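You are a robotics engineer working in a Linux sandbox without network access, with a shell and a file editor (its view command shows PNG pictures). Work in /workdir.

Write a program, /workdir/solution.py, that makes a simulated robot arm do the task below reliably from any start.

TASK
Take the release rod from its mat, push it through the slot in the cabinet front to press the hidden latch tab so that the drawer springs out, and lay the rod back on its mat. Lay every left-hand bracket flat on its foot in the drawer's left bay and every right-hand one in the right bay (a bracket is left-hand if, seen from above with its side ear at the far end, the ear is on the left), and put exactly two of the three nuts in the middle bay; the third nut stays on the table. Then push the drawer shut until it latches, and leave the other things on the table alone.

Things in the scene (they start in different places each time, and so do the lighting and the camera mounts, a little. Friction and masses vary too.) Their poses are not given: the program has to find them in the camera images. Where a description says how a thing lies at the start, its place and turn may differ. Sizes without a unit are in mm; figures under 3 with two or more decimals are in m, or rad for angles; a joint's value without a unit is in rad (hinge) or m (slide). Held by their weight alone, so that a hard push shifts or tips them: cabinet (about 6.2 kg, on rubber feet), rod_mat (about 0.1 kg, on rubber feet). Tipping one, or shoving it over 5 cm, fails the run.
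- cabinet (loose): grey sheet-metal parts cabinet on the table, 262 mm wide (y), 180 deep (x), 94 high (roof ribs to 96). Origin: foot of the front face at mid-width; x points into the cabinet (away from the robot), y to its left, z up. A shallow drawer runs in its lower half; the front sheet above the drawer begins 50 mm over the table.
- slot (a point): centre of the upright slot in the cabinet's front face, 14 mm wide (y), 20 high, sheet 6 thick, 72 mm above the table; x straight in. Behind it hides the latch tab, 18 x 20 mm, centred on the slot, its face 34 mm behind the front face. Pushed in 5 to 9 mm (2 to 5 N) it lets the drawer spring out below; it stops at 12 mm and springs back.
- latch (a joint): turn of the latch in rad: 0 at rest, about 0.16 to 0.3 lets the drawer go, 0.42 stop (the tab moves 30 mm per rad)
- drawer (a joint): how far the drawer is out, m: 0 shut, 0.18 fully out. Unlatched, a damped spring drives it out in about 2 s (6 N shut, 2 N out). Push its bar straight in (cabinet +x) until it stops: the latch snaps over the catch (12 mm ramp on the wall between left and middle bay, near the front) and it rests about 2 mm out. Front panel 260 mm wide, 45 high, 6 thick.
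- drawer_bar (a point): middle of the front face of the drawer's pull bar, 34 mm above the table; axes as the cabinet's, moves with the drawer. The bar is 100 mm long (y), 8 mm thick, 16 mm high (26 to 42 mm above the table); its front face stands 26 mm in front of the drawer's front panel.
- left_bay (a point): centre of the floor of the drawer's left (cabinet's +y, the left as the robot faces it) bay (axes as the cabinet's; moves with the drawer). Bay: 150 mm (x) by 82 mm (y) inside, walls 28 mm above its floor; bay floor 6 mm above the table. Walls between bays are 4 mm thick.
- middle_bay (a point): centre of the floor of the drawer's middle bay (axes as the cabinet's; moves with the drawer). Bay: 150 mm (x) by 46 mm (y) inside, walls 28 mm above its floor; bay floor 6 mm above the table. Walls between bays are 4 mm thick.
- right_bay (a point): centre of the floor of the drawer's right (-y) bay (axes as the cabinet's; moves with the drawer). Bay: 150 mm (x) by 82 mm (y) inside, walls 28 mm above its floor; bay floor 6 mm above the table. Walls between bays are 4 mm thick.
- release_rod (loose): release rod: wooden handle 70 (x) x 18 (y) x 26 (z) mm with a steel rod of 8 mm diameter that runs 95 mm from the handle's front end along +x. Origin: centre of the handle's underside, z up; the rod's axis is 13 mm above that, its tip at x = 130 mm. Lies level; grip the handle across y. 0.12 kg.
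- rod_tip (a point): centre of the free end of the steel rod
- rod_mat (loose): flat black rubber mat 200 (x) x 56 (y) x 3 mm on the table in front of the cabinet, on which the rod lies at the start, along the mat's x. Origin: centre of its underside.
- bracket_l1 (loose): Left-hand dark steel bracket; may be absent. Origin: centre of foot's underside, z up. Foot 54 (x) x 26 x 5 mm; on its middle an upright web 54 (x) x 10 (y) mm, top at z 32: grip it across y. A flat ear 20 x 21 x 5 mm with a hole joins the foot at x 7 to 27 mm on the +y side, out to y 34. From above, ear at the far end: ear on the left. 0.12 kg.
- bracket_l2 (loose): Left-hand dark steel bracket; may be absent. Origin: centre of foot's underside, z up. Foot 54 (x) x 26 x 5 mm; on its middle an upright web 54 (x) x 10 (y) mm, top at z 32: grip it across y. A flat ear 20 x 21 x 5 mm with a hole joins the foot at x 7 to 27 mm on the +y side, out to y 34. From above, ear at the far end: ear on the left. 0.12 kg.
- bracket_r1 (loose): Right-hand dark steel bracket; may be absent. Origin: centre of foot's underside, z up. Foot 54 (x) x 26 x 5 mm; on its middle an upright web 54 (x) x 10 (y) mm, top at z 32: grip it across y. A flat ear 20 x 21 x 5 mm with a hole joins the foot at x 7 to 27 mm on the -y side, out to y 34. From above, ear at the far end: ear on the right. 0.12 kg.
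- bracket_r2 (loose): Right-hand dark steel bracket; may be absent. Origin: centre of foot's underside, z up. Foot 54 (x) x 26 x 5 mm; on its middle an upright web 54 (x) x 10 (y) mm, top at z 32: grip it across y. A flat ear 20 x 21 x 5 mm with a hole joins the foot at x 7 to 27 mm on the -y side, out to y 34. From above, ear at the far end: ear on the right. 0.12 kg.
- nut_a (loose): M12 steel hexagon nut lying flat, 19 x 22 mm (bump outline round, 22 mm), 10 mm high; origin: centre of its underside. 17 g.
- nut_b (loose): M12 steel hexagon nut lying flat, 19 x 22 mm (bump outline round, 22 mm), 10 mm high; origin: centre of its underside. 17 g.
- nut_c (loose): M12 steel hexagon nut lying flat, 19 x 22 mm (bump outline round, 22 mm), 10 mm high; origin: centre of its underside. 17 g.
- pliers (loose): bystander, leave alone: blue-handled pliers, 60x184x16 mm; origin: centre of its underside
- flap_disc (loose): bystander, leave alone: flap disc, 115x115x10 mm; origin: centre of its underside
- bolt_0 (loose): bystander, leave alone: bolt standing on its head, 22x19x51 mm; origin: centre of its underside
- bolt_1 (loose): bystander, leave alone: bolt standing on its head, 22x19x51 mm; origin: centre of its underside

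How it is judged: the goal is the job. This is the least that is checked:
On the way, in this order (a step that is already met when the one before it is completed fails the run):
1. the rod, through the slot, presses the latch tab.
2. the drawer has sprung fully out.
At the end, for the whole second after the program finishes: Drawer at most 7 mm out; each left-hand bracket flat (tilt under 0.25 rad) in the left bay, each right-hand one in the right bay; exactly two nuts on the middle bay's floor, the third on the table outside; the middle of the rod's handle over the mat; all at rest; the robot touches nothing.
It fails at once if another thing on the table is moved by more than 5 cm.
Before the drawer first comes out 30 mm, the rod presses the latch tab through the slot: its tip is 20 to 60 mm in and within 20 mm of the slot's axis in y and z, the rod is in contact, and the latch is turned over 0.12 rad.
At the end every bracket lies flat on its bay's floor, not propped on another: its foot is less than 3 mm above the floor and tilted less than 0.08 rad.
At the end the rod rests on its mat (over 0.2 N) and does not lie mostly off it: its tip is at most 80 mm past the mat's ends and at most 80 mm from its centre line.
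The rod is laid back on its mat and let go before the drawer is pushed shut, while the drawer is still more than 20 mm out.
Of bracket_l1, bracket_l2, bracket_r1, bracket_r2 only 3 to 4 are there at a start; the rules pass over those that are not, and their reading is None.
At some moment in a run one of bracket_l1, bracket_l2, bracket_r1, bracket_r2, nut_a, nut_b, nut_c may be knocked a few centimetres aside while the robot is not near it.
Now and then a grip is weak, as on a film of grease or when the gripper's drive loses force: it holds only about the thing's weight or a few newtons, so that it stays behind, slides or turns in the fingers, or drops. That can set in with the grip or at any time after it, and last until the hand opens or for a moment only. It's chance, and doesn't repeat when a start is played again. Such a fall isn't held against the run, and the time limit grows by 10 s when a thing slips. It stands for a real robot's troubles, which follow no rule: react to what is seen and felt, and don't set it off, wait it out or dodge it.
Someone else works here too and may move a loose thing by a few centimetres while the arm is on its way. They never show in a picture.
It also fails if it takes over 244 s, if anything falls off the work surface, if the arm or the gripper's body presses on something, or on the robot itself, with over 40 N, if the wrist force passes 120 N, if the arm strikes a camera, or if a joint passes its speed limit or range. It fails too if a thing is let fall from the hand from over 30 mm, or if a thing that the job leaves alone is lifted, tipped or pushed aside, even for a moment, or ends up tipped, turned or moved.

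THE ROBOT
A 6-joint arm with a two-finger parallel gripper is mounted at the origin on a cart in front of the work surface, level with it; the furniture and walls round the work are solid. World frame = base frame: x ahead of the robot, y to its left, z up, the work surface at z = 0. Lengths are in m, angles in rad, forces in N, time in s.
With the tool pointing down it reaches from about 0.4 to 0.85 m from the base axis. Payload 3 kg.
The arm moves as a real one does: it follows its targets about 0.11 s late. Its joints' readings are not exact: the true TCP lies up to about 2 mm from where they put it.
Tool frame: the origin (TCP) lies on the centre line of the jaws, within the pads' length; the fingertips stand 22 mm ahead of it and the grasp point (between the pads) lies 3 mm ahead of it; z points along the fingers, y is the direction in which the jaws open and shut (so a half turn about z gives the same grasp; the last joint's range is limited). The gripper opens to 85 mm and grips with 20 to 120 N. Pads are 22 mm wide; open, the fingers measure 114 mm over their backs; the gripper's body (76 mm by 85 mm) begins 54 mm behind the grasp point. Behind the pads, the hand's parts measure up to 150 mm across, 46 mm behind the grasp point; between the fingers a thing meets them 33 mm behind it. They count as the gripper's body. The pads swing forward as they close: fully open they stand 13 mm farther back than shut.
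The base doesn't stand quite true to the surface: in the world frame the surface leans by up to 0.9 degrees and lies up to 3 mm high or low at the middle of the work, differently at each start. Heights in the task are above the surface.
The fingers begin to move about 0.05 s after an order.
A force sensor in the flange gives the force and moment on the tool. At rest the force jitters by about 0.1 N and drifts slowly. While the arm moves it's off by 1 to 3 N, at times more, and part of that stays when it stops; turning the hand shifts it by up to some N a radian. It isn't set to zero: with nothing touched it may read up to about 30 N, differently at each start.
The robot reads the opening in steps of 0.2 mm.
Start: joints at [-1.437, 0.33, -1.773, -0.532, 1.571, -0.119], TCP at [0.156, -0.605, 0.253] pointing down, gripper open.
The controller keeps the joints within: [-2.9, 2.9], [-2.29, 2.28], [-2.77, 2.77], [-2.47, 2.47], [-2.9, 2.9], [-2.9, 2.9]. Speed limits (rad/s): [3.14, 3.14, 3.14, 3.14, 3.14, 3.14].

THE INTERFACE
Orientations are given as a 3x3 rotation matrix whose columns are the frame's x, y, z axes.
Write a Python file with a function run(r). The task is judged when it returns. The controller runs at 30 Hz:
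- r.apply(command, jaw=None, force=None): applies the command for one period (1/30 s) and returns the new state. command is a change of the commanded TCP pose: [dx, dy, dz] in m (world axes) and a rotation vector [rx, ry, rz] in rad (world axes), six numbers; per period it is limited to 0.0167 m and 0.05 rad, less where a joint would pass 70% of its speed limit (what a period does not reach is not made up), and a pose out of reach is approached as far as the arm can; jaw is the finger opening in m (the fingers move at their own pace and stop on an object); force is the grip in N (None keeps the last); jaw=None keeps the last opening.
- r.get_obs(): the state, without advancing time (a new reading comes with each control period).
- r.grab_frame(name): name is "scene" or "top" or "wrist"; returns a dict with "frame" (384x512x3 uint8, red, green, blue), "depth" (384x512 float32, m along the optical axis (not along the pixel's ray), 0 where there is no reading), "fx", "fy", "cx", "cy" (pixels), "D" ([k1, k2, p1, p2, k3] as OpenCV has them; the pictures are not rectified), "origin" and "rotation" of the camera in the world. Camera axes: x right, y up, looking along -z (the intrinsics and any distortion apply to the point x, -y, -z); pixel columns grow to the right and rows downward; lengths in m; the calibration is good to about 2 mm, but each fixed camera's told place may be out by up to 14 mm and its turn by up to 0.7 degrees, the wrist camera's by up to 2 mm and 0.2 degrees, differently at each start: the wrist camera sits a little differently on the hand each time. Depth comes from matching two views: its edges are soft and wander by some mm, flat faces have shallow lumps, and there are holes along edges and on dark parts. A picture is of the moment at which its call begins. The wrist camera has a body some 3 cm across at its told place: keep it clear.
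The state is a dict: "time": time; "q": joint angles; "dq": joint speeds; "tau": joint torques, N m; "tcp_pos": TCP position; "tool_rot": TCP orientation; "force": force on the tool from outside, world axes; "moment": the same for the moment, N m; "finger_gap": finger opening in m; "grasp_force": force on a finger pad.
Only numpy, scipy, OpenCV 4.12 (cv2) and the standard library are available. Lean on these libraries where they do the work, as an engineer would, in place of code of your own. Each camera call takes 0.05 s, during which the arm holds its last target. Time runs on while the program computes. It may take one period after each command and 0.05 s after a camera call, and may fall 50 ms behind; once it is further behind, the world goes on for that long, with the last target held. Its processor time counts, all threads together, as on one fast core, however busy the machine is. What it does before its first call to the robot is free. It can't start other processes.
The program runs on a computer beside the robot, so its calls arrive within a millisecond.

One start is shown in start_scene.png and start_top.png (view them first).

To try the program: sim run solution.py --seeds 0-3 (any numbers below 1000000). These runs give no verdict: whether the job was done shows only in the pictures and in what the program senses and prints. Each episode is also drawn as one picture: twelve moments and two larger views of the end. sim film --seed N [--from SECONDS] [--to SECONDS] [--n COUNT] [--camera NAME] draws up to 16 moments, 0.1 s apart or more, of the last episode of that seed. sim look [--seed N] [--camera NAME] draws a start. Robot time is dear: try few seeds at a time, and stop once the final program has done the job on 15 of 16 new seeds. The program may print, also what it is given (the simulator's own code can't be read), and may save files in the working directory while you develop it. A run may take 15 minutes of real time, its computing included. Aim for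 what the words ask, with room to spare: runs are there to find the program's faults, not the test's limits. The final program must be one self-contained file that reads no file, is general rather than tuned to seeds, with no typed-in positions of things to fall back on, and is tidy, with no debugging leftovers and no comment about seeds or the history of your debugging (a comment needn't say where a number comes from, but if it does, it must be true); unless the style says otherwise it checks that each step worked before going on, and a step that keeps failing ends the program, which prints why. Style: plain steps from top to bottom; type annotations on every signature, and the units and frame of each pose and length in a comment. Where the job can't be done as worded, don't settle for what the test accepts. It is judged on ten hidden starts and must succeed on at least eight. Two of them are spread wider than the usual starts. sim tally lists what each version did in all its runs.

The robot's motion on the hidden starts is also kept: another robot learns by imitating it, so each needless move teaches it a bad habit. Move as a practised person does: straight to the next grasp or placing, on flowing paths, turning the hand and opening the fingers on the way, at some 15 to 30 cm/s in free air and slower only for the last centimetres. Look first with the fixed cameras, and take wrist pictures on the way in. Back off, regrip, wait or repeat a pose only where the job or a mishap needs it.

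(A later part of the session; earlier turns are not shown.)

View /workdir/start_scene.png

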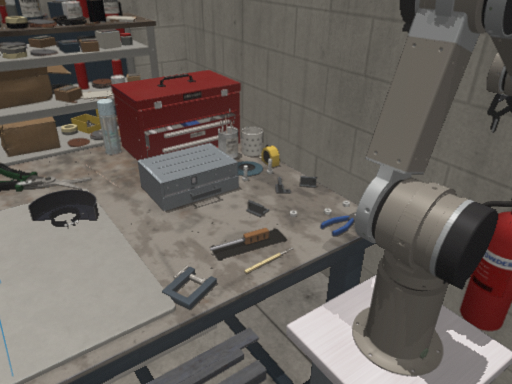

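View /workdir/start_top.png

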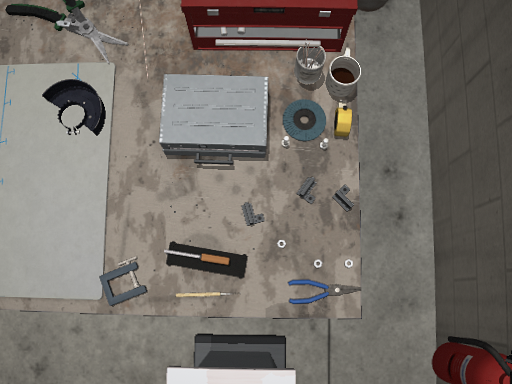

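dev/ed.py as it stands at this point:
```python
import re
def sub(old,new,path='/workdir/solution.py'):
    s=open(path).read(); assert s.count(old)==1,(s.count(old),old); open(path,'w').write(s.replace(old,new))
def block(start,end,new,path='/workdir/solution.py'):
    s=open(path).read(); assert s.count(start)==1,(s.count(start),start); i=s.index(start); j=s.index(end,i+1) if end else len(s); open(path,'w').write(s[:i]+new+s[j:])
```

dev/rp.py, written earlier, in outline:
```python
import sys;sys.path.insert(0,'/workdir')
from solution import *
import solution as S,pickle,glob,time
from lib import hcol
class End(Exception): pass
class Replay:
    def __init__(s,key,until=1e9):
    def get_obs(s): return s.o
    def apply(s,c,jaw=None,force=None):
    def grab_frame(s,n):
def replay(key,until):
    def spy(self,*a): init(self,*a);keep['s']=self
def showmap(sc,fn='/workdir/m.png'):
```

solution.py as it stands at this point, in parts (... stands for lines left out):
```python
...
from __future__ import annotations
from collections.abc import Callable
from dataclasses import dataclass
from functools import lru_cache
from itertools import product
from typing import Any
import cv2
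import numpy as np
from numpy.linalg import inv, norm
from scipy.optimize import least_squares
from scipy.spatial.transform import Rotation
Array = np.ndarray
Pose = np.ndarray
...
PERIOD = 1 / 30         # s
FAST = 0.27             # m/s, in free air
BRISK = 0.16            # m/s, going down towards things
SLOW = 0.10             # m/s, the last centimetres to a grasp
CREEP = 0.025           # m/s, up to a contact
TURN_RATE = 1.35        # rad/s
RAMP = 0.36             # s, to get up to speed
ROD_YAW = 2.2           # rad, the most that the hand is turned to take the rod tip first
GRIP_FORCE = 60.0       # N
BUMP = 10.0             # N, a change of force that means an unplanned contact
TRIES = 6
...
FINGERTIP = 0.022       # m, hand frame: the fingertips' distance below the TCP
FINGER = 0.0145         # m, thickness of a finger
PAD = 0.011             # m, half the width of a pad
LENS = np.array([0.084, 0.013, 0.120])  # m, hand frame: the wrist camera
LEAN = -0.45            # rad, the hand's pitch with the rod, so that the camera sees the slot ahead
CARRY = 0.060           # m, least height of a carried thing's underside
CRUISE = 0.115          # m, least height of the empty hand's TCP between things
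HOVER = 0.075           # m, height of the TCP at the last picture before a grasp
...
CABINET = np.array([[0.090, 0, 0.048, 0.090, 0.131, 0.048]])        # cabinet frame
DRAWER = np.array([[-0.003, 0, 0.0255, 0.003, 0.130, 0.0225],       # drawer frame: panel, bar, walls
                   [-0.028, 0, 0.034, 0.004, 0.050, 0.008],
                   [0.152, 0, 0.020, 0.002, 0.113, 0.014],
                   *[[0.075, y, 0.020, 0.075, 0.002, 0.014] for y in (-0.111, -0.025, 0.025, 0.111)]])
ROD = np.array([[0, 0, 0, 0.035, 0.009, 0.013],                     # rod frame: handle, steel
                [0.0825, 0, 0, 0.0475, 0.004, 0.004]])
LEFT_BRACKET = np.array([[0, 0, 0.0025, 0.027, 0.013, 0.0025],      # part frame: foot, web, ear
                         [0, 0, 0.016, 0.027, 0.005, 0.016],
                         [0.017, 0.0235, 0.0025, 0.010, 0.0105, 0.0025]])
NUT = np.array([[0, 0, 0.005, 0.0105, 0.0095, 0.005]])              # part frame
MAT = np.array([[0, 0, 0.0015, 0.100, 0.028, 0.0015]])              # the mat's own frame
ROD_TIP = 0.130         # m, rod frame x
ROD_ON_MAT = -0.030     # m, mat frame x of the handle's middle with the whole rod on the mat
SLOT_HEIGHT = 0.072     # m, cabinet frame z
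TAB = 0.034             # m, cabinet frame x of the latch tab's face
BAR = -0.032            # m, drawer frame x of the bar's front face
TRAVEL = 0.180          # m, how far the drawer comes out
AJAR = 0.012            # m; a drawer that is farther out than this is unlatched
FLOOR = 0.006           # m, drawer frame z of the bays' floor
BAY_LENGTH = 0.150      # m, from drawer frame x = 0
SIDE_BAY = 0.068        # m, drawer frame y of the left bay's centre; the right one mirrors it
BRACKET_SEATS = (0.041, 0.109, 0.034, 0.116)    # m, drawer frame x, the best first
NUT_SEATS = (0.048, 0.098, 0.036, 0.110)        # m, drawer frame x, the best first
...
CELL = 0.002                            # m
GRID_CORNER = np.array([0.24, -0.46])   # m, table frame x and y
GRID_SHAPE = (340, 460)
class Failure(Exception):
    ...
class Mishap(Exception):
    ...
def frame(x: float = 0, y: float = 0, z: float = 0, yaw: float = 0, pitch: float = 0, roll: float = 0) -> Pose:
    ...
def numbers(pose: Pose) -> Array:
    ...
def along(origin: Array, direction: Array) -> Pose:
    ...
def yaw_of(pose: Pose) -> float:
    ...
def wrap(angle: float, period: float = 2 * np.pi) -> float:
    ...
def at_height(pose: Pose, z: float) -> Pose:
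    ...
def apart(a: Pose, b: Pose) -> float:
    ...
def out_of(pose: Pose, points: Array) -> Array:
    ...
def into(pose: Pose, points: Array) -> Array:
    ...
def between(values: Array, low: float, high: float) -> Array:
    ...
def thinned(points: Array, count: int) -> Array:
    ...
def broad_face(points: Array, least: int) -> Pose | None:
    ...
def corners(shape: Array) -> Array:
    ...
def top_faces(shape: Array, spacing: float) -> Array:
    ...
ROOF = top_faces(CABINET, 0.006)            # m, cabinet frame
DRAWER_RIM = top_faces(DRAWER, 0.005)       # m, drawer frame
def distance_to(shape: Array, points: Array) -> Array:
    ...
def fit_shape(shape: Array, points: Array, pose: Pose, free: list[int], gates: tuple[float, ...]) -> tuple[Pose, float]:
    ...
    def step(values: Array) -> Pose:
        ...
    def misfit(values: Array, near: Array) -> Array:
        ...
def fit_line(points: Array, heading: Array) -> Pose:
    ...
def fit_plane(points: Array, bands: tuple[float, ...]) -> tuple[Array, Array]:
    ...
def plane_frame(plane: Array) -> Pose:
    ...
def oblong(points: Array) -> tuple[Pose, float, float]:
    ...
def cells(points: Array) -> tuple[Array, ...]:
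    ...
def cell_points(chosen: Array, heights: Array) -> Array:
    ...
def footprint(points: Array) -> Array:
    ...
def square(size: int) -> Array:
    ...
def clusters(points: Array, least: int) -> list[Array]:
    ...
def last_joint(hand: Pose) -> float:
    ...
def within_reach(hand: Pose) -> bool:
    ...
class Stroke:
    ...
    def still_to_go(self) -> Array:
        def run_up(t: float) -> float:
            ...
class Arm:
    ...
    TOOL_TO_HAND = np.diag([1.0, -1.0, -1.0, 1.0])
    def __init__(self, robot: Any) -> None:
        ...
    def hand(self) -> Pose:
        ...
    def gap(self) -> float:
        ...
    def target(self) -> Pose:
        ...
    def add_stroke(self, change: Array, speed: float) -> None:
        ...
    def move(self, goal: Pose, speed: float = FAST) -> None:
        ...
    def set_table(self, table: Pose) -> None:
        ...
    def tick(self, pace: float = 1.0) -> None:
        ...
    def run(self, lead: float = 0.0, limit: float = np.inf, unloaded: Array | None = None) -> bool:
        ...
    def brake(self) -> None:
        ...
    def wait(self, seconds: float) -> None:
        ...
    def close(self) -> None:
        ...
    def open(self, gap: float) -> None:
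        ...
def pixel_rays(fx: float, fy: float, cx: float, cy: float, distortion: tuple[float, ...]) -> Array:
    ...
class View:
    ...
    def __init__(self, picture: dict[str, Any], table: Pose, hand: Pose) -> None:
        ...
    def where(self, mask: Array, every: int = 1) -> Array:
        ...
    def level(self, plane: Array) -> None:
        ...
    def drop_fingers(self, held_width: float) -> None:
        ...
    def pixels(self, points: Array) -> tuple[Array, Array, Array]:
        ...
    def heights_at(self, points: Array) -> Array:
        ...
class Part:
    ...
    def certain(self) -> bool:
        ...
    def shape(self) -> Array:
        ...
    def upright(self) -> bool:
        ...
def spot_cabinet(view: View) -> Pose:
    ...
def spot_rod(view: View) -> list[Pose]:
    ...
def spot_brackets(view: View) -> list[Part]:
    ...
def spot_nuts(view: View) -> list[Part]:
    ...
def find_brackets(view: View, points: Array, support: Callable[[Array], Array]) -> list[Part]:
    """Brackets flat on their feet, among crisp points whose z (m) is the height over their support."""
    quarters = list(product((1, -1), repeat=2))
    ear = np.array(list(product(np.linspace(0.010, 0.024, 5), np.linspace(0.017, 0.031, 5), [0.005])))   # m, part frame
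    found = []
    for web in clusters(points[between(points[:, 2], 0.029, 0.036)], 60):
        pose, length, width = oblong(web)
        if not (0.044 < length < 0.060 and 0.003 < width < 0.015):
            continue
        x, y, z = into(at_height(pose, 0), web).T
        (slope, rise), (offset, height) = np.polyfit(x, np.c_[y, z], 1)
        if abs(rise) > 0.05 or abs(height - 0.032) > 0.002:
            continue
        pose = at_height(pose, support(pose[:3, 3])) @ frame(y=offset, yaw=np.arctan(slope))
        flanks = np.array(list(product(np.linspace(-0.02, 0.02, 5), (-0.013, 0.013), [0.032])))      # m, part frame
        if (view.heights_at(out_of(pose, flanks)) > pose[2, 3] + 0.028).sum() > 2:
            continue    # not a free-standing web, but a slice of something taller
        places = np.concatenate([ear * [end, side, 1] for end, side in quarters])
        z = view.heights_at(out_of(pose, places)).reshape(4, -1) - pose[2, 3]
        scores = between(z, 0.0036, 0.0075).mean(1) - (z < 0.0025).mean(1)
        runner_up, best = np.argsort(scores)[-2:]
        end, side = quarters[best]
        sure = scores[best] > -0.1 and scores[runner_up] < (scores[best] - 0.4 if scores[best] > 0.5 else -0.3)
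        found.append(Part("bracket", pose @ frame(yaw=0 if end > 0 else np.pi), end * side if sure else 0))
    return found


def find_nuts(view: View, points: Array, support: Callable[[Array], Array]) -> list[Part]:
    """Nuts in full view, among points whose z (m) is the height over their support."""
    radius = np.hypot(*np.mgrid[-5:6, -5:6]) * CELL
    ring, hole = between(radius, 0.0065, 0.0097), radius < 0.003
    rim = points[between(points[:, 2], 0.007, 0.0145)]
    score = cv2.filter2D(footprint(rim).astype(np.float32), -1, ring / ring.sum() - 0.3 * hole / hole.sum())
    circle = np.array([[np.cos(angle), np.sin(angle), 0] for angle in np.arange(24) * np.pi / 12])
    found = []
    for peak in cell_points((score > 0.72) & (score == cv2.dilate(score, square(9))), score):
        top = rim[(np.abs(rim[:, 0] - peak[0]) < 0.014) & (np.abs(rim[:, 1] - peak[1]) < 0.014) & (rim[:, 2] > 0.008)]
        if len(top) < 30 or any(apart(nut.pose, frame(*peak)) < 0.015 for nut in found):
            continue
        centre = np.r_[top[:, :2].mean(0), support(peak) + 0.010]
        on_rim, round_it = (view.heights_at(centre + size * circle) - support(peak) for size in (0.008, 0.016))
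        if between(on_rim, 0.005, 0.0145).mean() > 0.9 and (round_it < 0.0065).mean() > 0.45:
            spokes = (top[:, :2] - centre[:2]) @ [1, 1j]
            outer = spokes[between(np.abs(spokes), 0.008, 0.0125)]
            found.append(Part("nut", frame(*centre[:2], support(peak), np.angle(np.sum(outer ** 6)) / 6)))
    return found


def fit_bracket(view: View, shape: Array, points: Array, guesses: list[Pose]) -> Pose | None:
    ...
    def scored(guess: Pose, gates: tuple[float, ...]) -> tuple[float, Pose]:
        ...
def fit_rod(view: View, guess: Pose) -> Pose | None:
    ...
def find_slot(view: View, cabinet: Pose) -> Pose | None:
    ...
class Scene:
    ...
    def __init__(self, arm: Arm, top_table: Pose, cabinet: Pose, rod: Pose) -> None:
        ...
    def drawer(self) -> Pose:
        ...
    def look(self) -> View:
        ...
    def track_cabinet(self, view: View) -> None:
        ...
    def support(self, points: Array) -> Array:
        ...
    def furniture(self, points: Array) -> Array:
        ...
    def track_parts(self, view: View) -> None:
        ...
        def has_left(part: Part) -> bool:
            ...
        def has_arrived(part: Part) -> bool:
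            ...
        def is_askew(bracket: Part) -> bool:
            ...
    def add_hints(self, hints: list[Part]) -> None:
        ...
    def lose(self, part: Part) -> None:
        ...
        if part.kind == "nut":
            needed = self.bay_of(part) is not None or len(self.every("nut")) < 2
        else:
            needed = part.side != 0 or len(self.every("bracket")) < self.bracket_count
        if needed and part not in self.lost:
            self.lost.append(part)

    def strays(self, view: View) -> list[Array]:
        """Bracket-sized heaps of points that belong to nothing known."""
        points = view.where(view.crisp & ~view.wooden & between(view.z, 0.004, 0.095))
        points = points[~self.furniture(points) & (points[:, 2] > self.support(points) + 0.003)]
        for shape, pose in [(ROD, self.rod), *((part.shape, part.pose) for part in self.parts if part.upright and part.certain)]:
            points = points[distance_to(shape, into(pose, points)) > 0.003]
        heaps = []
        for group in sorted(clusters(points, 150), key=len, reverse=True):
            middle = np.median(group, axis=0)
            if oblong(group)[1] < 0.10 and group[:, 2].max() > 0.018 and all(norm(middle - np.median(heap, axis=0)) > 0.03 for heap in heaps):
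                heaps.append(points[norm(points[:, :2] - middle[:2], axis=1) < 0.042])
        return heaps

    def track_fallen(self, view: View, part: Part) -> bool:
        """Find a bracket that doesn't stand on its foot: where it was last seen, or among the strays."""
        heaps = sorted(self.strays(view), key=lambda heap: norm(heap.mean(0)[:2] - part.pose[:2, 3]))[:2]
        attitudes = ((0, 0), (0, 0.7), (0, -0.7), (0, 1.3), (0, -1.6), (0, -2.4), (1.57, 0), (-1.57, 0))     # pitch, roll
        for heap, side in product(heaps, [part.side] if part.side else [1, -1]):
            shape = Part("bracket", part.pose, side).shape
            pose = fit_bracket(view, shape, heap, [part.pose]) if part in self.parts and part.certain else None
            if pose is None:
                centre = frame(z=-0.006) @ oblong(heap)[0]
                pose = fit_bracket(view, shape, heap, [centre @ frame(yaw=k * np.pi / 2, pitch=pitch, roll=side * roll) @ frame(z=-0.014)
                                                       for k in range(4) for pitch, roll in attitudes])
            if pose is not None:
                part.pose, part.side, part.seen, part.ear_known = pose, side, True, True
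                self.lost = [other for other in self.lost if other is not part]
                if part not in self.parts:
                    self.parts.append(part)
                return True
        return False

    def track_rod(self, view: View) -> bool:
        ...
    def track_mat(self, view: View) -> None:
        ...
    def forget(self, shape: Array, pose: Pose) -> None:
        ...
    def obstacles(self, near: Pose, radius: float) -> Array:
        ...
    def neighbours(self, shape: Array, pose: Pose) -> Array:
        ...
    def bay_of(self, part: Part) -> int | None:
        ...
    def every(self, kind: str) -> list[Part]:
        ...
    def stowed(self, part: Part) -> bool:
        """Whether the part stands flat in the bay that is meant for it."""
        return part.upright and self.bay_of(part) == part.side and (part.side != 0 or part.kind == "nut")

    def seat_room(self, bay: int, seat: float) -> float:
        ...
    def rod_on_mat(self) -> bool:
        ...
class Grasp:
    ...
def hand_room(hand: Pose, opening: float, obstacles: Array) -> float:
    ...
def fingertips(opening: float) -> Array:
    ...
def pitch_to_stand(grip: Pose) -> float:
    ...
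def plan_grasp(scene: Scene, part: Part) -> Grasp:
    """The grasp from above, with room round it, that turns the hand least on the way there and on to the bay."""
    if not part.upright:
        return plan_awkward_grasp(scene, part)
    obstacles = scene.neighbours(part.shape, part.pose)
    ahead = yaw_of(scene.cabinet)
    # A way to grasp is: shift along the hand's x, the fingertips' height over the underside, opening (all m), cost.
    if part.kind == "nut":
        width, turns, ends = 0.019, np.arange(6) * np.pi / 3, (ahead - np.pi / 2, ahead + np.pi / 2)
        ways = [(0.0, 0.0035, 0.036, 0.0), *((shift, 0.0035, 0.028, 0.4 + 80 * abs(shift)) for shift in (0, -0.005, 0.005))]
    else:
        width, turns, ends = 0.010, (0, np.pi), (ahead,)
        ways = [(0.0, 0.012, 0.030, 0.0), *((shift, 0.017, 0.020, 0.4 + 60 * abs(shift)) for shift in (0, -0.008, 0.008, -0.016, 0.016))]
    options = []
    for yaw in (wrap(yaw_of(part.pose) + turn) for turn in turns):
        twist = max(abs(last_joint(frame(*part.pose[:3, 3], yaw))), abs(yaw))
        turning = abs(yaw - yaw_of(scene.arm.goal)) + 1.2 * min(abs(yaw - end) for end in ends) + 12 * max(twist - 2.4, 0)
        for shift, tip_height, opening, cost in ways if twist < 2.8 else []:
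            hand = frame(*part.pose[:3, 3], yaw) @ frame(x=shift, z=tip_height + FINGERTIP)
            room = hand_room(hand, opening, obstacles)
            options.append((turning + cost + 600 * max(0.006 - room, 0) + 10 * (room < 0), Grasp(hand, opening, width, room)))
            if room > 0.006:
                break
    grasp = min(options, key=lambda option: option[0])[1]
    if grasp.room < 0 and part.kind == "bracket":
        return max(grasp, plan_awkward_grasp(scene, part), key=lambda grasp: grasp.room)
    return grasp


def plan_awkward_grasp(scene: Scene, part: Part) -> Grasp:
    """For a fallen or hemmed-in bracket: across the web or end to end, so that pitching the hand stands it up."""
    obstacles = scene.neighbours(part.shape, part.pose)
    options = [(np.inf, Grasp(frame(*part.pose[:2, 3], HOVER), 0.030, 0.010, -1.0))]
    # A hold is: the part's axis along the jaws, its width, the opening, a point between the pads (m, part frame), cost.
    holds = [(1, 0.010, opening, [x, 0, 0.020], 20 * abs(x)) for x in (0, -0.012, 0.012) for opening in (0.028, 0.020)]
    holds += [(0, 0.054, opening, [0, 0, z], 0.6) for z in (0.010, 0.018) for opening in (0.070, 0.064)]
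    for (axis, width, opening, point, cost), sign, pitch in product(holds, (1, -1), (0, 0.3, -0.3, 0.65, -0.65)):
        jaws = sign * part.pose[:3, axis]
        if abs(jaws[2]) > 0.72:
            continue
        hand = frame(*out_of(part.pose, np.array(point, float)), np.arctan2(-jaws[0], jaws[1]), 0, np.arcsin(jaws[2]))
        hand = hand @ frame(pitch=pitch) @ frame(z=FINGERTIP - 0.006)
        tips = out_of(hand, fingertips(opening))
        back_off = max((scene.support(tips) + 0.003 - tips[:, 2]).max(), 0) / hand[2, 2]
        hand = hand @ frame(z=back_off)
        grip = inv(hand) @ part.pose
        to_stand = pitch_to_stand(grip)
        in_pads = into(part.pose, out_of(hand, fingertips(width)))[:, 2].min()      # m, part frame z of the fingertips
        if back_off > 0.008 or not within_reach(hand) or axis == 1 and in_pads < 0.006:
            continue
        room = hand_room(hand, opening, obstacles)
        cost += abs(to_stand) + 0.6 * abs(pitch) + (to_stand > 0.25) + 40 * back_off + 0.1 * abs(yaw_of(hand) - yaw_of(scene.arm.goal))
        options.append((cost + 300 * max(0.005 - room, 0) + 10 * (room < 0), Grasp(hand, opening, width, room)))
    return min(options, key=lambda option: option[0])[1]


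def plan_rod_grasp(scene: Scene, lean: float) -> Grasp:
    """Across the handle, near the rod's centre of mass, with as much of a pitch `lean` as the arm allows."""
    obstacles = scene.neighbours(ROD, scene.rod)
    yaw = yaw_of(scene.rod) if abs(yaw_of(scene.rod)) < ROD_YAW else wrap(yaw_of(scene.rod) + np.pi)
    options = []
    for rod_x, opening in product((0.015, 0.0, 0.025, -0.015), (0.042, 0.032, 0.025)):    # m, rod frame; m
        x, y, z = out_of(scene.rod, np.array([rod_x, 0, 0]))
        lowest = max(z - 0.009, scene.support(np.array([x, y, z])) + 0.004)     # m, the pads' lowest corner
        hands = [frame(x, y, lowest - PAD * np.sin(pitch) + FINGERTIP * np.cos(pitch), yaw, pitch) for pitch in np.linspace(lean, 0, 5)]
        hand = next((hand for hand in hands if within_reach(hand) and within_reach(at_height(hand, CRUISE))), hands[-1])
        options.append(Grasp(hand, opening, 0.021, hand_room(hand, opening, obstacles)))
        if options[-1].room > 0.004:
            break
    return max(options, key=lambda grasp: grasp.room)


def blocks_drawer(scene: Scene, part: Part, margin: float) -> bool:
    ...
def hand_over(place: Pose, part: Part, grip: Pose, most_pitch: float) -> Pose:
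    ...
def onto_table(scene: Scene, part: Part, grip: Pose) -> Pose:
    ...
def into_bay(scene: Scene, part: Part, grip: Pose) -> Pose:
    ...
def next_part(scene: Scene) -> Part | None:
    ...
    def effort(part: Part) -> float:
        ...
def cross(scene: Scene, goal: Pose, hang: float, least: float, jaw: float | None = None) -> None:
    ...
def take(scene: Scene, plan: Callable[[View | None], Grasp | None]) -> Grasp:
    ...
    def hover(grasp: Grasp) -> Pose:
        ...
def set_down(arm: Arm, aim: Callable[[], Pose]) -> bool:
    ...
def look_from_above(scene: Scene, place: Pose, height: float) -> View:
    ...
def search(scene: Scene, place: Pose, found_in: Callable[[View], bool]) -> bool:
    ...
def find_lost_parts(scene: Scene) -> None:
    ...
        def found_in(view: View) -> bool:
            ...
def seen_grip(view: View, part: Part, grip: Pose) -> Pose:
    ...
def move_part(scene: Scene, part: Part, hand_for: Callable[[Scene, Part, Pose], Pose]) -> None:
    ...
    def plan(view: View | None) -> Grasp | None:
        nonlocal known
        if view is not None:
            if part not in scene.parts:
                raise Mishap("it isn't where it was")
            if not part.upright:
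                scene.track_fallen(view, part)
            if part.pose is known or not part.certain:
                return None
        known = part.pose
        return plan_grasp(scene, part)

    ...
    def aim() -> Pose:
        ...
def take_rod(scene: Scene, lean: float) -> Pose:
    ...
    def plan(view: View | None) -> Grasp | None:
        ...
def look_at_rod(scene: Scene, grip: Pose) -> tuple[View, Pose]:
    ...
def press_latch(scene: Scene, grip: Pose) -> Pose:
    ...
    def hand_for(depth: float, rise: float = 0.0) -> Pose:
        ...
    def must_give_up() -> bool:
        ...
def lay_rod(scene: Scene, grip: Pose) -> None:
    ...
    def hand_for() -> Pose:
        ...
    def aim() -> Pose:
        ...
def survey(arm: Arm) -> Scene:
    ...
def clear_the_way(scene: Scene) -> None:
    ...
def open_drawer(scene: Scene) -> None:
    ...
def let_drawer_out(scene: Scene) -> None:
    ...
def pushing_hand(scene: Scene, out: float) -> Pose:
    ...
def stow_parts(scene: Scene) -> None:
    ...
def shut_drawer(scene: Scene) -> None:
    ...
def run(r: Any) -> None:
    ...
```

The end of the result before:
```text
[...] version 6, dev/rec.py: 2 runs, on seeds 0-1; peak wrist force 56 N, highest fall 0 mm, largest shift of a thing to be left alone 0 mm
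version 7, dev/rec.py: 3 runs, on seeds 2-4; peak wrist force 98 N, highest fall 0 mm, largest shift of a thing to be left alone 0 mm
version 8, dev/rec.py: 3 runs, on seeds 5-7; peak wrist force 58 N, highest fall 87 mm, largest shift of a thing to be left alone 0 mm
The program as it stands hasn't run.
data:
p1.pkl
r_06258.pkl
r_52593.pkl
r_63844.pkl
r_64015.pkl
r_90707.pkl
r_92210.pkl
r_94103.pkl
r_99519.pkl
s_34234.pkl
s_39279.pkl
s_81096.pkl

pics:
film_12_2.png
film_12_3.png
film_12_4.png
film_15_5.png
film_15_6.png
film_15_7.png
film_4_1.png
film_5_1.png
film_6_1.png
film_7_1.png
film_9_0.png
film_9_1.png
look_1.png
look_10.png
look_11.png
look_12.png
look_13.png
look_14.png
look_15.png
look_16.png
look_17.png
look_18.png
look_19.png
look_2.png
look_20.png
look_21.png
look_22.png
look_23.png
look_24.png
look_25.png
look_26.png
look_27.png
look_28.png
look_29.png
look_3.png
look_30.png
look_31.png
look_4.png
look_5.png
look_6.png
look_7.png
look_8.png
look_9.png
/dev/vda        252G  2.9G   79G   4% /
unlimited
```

```bash
cd /workdir && sed -n 762,805p solution.py; ls -la data; sim --help; sim run --help
```

View /workdir/pics/film_15_6.png

```text
                | between(x, BAR - 0.003, 0) & (y < 0.053) & (z < 0.044)
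                | between(x, 0, BAY_LENGTH + 0.007) & (y < 0.116) & (walls | catch))

    def track_parts(self, view: View) -> None:
        chosen = np.flatnonzero(view.valid & ~view.wooden & between(view.z, 0.0072, 0.045))
        chosen = chosen[~self.furniture(view.points.take(chosen, axis=0))]
        points = view.points.take(chosen, axis=0)
        points[:, 2] -= self.support(points)
        found = find_brackets(view, points[view.crisp[chosen]], self.support) + find_nuts(view, points, self.support)
        core = np.array(list(product((-0.008, 0, 0.008), (-0.004, 0, 0.004), [0.008])))     # m, part frame

        def has_left(part: Part) -> bool:
            solid = out_of(part.pose, core)
            return (view.heights_at(solid) < solid[:, 2] - 0.004).sum() > 7

        def has_arrived(part: Part) -> bool:
            return (self.heights[cells(out_of(part.pose, core))] < part.pose[2, 3] + 0.004).sum() > 7

        def is_askew(bracket: Part) -> bool:
            top = out_of(bracket.pose, np.linspace([-0.021, 0, 0.032], [0.021, 0, 0.032], 9))
            return between(np.abs(view.heights_at(top) - top[:, 2]), 0.003, 0.012).sum() > 4

        unmatched = list(self.parts)
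        for new in sorted(found, key=lambda new: min((apart(new.pose, old.pose) for old in self.parts), default=0)):
            lost = [old for old in self.lost if old.kind == new.kind and old.side * new.side >= 0]
            same = [old for old in unmatched if old.kind == new.kind and (
                apart(old.pose, new.pose) < 0.018 or apart(old.pose, new.pose) < 0.08 and old.side * new.side >= 0
                and (has_left(old) or has_arrived(new) and not lost))]
            old = min(same or lost, key=lambda old: apart(old.pose, new.pose), default=new)
            if same:
                unmatched.remove(old)
            else:
                self.parts.append(old)
                self.lost = [part for part in self.lost if part is not old]
            facing = old.pose[:3, 0] @ new.pose[:3, 0]
            if new.side or not old.side:
                old.pose, old.side, old.seen, old.ear_known = new.pose, new.side, True, new.side != 0
            elif old.upright or not same:   # the ear is hidden, so its end is known only if the bracket hasn't moved
                old.ear_known &= bool(same) and apart(old.pose, new.pose) < 0.008 and abs(facing) > 0.9
                old.pose, old.seen = new.pose @ frame(yaw=np.pi * (facing < 0)), True
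        for part in unmatched:
            if has_left(part):
                self.lose(part)
            elif part.kind == "bracket" and part.upright and is_askew(part):
total 470836
drwxr-xr-x 2 agent agent     4096 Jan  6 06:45 .
drwxr-xr-x 5 agent agent     4096 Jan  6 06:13 ..
-rw-r--r-- 1 agent agent 20887132 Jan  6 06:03 p1.pkl
-rw-r--r-- 1 agent agent 67108864 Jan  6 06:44 r_06258.pkl
-rw-r--r-- 1 agent agent 53522268 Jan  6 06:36 r_52593.pkl
-rw-r--r-- 1 agent agent 42271456 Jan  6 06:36 r_63844.pkl
-rw-r--r-- 1 agent agent 45052150 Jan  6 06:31 r_64015.pkl
-rw-r--r-- 1 agent agent 42238176 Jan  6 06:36 r_90707.pkl
-rw-r--r-- 1 agent agent 67108864 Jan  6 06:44 r_92210.pkl
-rw-r--r-- 1 agent agent 67108864 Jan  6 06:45 r_94103.pkl
-rw-r--r-- 1 agent agent 56160224 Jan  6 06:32 r_99519.pkl
-rw-r--r-- 1 agent agent  6884074 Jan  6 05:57 s_34234.pkl
-rw-r--r-- 1 agent agent  6884074 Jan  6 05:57 s_39279.pkl
-rw-r--r-- 1 agent agent  6884074 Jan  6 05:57 s_81096.pkl
usage: sim [-h] {run,look,film,tally} ...

positional arguments:
  {run,look,film,tally}

options:
  -h, --help            show this help message and exit
usage: sim run [-h] [--seeds SEEDS] [--film] program

positional arguments:
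  program

options:
  -h, --help     show this help message and exit
  --seeds SEEDS
  --film
```

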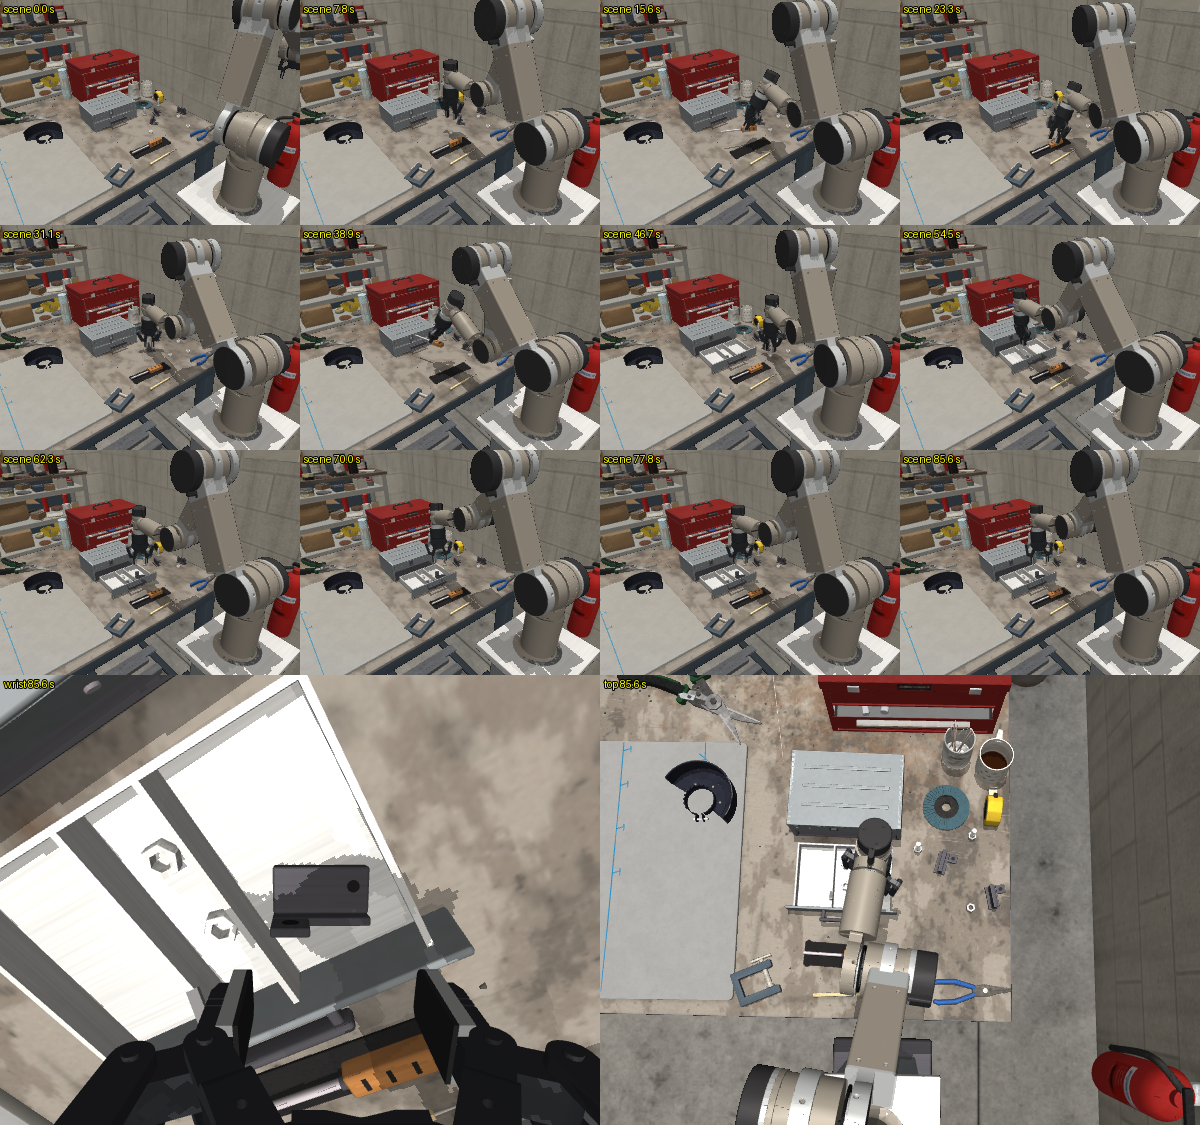

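```bash
cd /workdir/dev && cat > salv.py <<'E'
import pickle,sys,numpy as np
for key in ('06258','94103','92210'):
    u=pickle._Unpickler(open(f'../data/r_{key}.pkl','rb'))
    try: u.load()
    except Exception as e: print(type(e))
    vals=list(u.memo.values())
    log=next(v for v in vals if isinstance(v,list) and len(v)>500)
    frames=[v for v in vals if isinstance(v,tuple) and len(v)==3 and isinstance(v[0],str) and v[0] in('top','wrist') and isinstance(v[2],dict)]
    print(key,len(log),len(frames),frames[-1][1]['time'],log[-1][2]['time'])
    pickle.dump((log,frames),open(f'../data/r_{key}s.pkl','wb'))
E
python3 salv.py; cat t2.py
```

```text
<class 'EOFError'>
06258 1979 47 57.2833 78.0333
<class 'EOFError'>
94103 2170 47 63.4333 85.5
<class 'EOFError'>
92210 2109 47 67.5083 73.4083
from rp import *
import sys
S.print=lambda *a:None
for key in sys.argv[1:]:
    log,fr=pickle.load(open(f'/workdir/data/r_{key}.pkl','rb'))
    r=Replay(key);sc=survey(Arm(r));arm=sc.arm;print(key,len(sc.parts),sc.bracket_count)
    fs=S.fit_shape;sh=[]
    def spy(shape,*a):
        p,s=fs(shape,*a)
        if shape is DRAWER: sh.append(round(s,2))
        return p,s
    S.fit_shape=spy
    fb,fn=S.find_brackets,S.find_nuts;det=[]
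    def sb(*a): x=fb(*a);det.extend(x);return x
    def sn(*a): x=fn(*a);det.extend(x);return x
    S.find_brackets,S.find_nuts=sb,sn
    for k in range(3,len(fr)):
        if fr[k][0]=='top': continue
        r.o=fr[k][1];r.k=k;arm.held_width=r.o['finger_gap'] if r.o['grasp_force']>0.5 else 0
        sh.clear();det.clear();t=time.process_time();v=sc.look();t=time.process_time()-t
        s=find_slot(v,sc.cabinet)
        print(k,round(r.o['time'],1),round(t,3),numbers(sc.cabinet)[[0,1,3]],round(sc.out,4),sh,None if s is None else s[:2,3],[f"{p.kind[0]}{p.side} {p.pose[0,3]:.2f},{p.pose[1,3]:.2f}" for p in det])
    S.fit_shape=fs;S.find_brackets,S.find_nuts=fb,fn
```

```bash
cd /workdir/dev && cat > e9.py <<'E'
from ed import *
# webs end to end
sub('''    found = []
    for web in clusters(points[between(points[:, 2], 0.029, 0.036)], 60):
        pose, length, width = oblong(web)
''','''    webs, found = [], []
    for group in clusters(points[between(points[:, 2], 0.029, 0.036)], 60):
        pose, length, _ = oblong(group)
        x = into(pose, group)[:, 0]
        webs += [group[x < -0.001], group[x > 0.001]] if 0.100 < length < 0.116 else [group]     # two may touch end to end
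    for web in webs:
        pose, length, width = oblong(web)
''')
sub('''    def strays(self, view: View) -> list[Array]:
        """Bracket-sized heaps of points that belong to nothing known."""
''','''    def strays(self, view: View, sought: Part) -> list[Array]:
        """Bracket-sized heaps of points that belong to nothing known, or to the part that is sought."""
        known = [part for part in self.parts if part is not sought and part.upright and (part.ear_known or part.certain)]
''')
sub('''        for shape, pose in [(ROD, self.rod), *((part.shape, part.pose) for part in self.parts if part.upright and part.certain)]:
            points = points[distance_to(shape, into(pose, points)) > 0.003]
''','''        for shape, pose in [(ROD, self.rod), *((part.shape, part.pose) for part in known)]:
            points = points[distance_to(shape, into(pose, points)) > 0.004]
''')
sub("sorted(self.strays(view), key","sorted(self.strays(view, part), key")
sub('''"""Find a bracket that doesn't stand on its foot: where it was last seen, or among the strays."""''',
    '''"""Find a bracket in any attitude: where it was last seen, or among the strays."""''')
sub('''        return part.upright and self.bay_of(part) == part.side and (part.side != 0 or part.kind == "nut")
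''','''        flat = part.upright and part.pose[2, 3] < FLOOR + 0.003
        return flat and self.bay_of(part) == part.side and (part.side != 0 or part.kind == "nut")
''')
sub('''            if not part.upright:
                scene.track_fallen(view, part)
''','''            if part.side and part.pose is known:
                scene.track_fallen(view, part)
''')
block('def plan_awkward_grasp','def plan_rod_grasp','''def plan_awkward_grasp(scene: Scene, part: Part) -> Grasp:
    """For a fallen or hemmed-in bracket: a hold with room round it, best one in which pitching the hand stands it up."""
    obstacles = scene.neighbours(part.shape, part.pose)
    options = [(np.inf, Grasp(frame(*part.pose[:2, 3], HOVER), 0.030, 0.010, -1.0))]
    # A hold is: the part's axis along the jaws, its width (m), a point between the pads (m, part frame), cost.
    holds = [*((1, 0.010, (x, 0, 0.020), 20 * abs(x)) for x in (0, -0.012, 0.012)),     # across the web
             (0, 0.054, (0, 0, 0.010), 0.6), (0, 0.054, (0, 0, 0.018), 0.6),            # end to end
             (0, 0.020, (0.017, part.side * 0.026, 0.0025), 0.7),                       # across the ear
             (1, 0.026, (-0.014, 0, 0.0025), 2.0), (2, 0.032, (-0.010, 0, 0.016), 2.0)]  # across the foot; foot to web
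    for (axis, width, point, cost), sign, pitch in product(holds, (1, -1), (0, 0.3, -0.3, 0.65, -0.65)):
        jaws = sign * part.pose[:3, axis]
        if abs(jaws[2]) > 0.72:
            continue
        hand = frame(*out_of(part.pose, np.array(point, float)), np.arctan2(-jaws[0], jaws[1]), 0, np.arcsin(jaws[2]))
        hand = hand @ frame(pitch=pitch) @ frame(z=FINGERTIP - 0.006)
        tips = out_of(hand, fingertips(width + 0.012))
        back_off = max((scene.support(tips) + 0.003 - tips[:, 2]).max(), 0) / hand[2, 2]
        hand = hand @ frame(z=back_off)
        pads = np.array(list(product((-PAD, 0, PAD), (-width / 2 - 0.005, width / 2 + 0.005), np.linspace(-FINGERTIP, 0.015, 6))))
        if back_off > 0.008 or not within_reach(hand) or distance_to(part.shape, into(part.pose, out_of(hand, pads))).min() < 0.001:
            continue
        to_stand = pitch_to_stand(inv(hand) @ part.pose)
        cost += abs(to_stand) + 0.6 * abs(pitch) + (to_stand > 0.25) + 40 * back_off + 0.1 * abs(yaw_of(hand) - yaw_of(scene.arm.goal))
        for opening, extra in ((width + 0.017, 0.0), (width + 0.009, 0.2)):
            room = hand_room(hand, opening, obstacles)
            options.append((cost + extra + 300 * max(0.005 - room, 0) + 10 * (room < 0), Grasp(hand, opening, width, room)))
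    return min(options, key=lambda option: option[0])[1]


''')
E
python3 e9.py; cat > t9.py <<'E'
from rp import *
import sys
S.print=lambda *a:None
key=sys.argv[1]
log,fr=pickle.load(open(f'/workdir/data/r_{key}.pkl','rb'))
r=Replay(key);sc=survey(Arm(r));arm=sc.arm
for k in range(3,len(fr)):
    if fr[k][0]=='top': continue
    r.o=fr[k][1];r.k=k;arm.held_width=r.o['finger_gap'] if r.o['grasp_force']>0.5 else 0
    v=sc.look(); arm.goal=arm.hand
    if k>len(fr)-int(sys.argv[2]):
        print(k,round(r.o['time'],1),numbers(arm.hand),[(p.kind[0],p.side,p.certain,*p.pose[:2,3].round(3).tolist()) for p in sc.parts if sc.bay_of(p) is not None])
p=Part('bracket',arm.hand,int(sys.argv[3]));t=time.process_time();print(sc.track_fallen(v,p),numbers(p.pose),time.process_time()-t)
t=time.process_time();g=plan_grasp(sc,p);print(numbers(g.hand),g.opening,g.width,g.room,time.process_time()-t);grip=inv(g.hand)@p.pose;print(pitch_to_stand(grip))
arm.held_width=g.width;arm.goal=g.hand
t=time.process_time();h=onto_table(sc,p,grip);print(numbers(h),numbers(h@grip),time.process_time()-t)
E
python3 t9.py 94103s 5 1; python3 t9.py 06258s 12 -1
```

```text
43 61.8 [ 0.5696  0.0124  0.1171 -0.5168 -0.0141 -0.0002] [('n', 0, True, 0.586, 0.07), ('n', 0, True, 0.639, 0.073)]
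44 62.6 [ 0.5693  0.0124  0.1143 -0.5371  0.0885 -0.0086] [('n', 0, True, 0.587, 0.07), ('n', 0, True, 0.639, 0.073)]
45 63.0 [ 0.5804  0.0036  0.1163 -0.5481  0.1526 -0.0006] [('n', 0, True, 0.587, 0.071), ('n', 0, True, 0.639, 0.073)]
46 63.4 [ 0.5757  0.0073  0.1134 -0.53    0.1185 -0.0039] [('n', 0, True, 0.586, 0.071), ('n', 0, True, 0.639, 0.073)]
True [0.5641 0.0139 0.0195 0.9656 0.0223 1.8607] 0.5633929020000004
[ 0.5862  0.0203  0.0586 -0.6121  0.2999 -0.0233] 0.037000000000000005 0.02 0.006190653566855019 0.025123339999999494
-1.5607464197330632
[ 0.588  -0.0781  0.0439 -1.5708 -0.7     0.    ] [ 0.571  -0.1034  0.0104  0.      0.      0.8607] 0.026886174000000373
36 45.6 [ 0.563   0.0041  0.0976 -0.0283 -0.0163 -0.001 ] [('n', 0, True, 0.59, 0.109), ('n', 0, True, 0.638, 0.107)]
37 47.0 [ 0.5824  0.0474  0.1053 -0.0535 -0.0064 -0.0004] [('n', 0, True, 0.589, 0.11), ('n', 0, True, 0.638, 0.108), ('b', -1, True, 0.595, 0.049)]
38 47.2 [ 0.5854  0.0474  0.1142 -0.0837 -0.0069 -0.0002] [('n', 0, True, 0.589, 0.11), ('n', 0, True, 0.637, 0.108), ('b', -1, True, 0.595, 0.048)]
39 47.6 [ 0.5951  0.0464  0.1012 -0.2454 -0.0081 -0.0001] [('n', 0, True, 0.588, 0.109), ('n', 0, True, 0.637, 0.107), ('b', -1, True, 0.595, 0.048)]
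40 49.0 [ 0.5945  0.0483  0.0826 -0.2176 -0.0105 -0.0002] [('n', 0, True, 0.588, 0.109), ('n', 0, True, 0.637, 0.107), ('b', -1, True, 0.595, 0.048)]
41 51.4 [ 0.6566 -0.1223  0.1169 -0.4433 -0.0127  0.0019] [('n', 0, True, 0.588, 0.109), ('n', 0, True, 0.637, 0.107), ('b', -1, True, 0.595, 0.048)]
42 51.8 [ 0.6715 -0.1616  0.0978 -0.532  -0.0011  0.0008] [('n', 0, True, 0.588, 0.109), ('n', 0, True, 0.637, 0.107), ('b', -1, True, 0.595, 0.048)]
43 54.9 [ 0.5917  0.1577  0.1086 -0.0747 -0.0088 -0.0017] [('n', 0, True, 0.597, 0.103), ('n', 0, True, 0.637, 0.108), ('b', -1, False, 0.63, 0.048), ('b', -1, True, 0.575, 0.051)]
44 55.6 [ 0.5838  0.1522  0.1816 -0.0768 -0.0176  0.0015] [('n', 0, True, 0.596, 0.104), ('n', 0, True, 0.636, 0.107), ('b', 1, True, 0.629, 0.047), ('b', -1, True, 0.575, 0.05)]
45 56.3 [ 0.6395  0.2151  0.1828 -0.0794 -0.0095  0.0004] [('n', 0, True, 0.596, 0.104), ('n', 0, True, 0.637, 0.108), ('b', 1, np.True_, 0.63, 0.048), ('b', -1, np.True_, 0.575, 0.051)]
46 57.3 [ 0.6438  0.0908  0.1779 -0.0764 -0.002  -0.0013] [('n', 0, True, 0.597, 0.104), ('n', 0, True, 0.638, 0.107), ('b', 1, True, 0.631, 0.047), ('b', -1, True, 0.575, 0.05)]
False [ 0.6438  0.0908  0.1779 -0.0764 -0.002  -0.0013] 0.5063103400000002
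[ 0.6438  0.0908  0.2119 -0.0764  0.      0.    ] 0.03 0.01 0.2108754561294387 0.009287504000000002
0.0020459382248095848
[ 0.5991 -0.073   0.0345 -0.0764  0.002   0.    ] [ 0.599  -0.073   0.0005 -0.0764  0.     -0.0013] 0.025540692999999948
```

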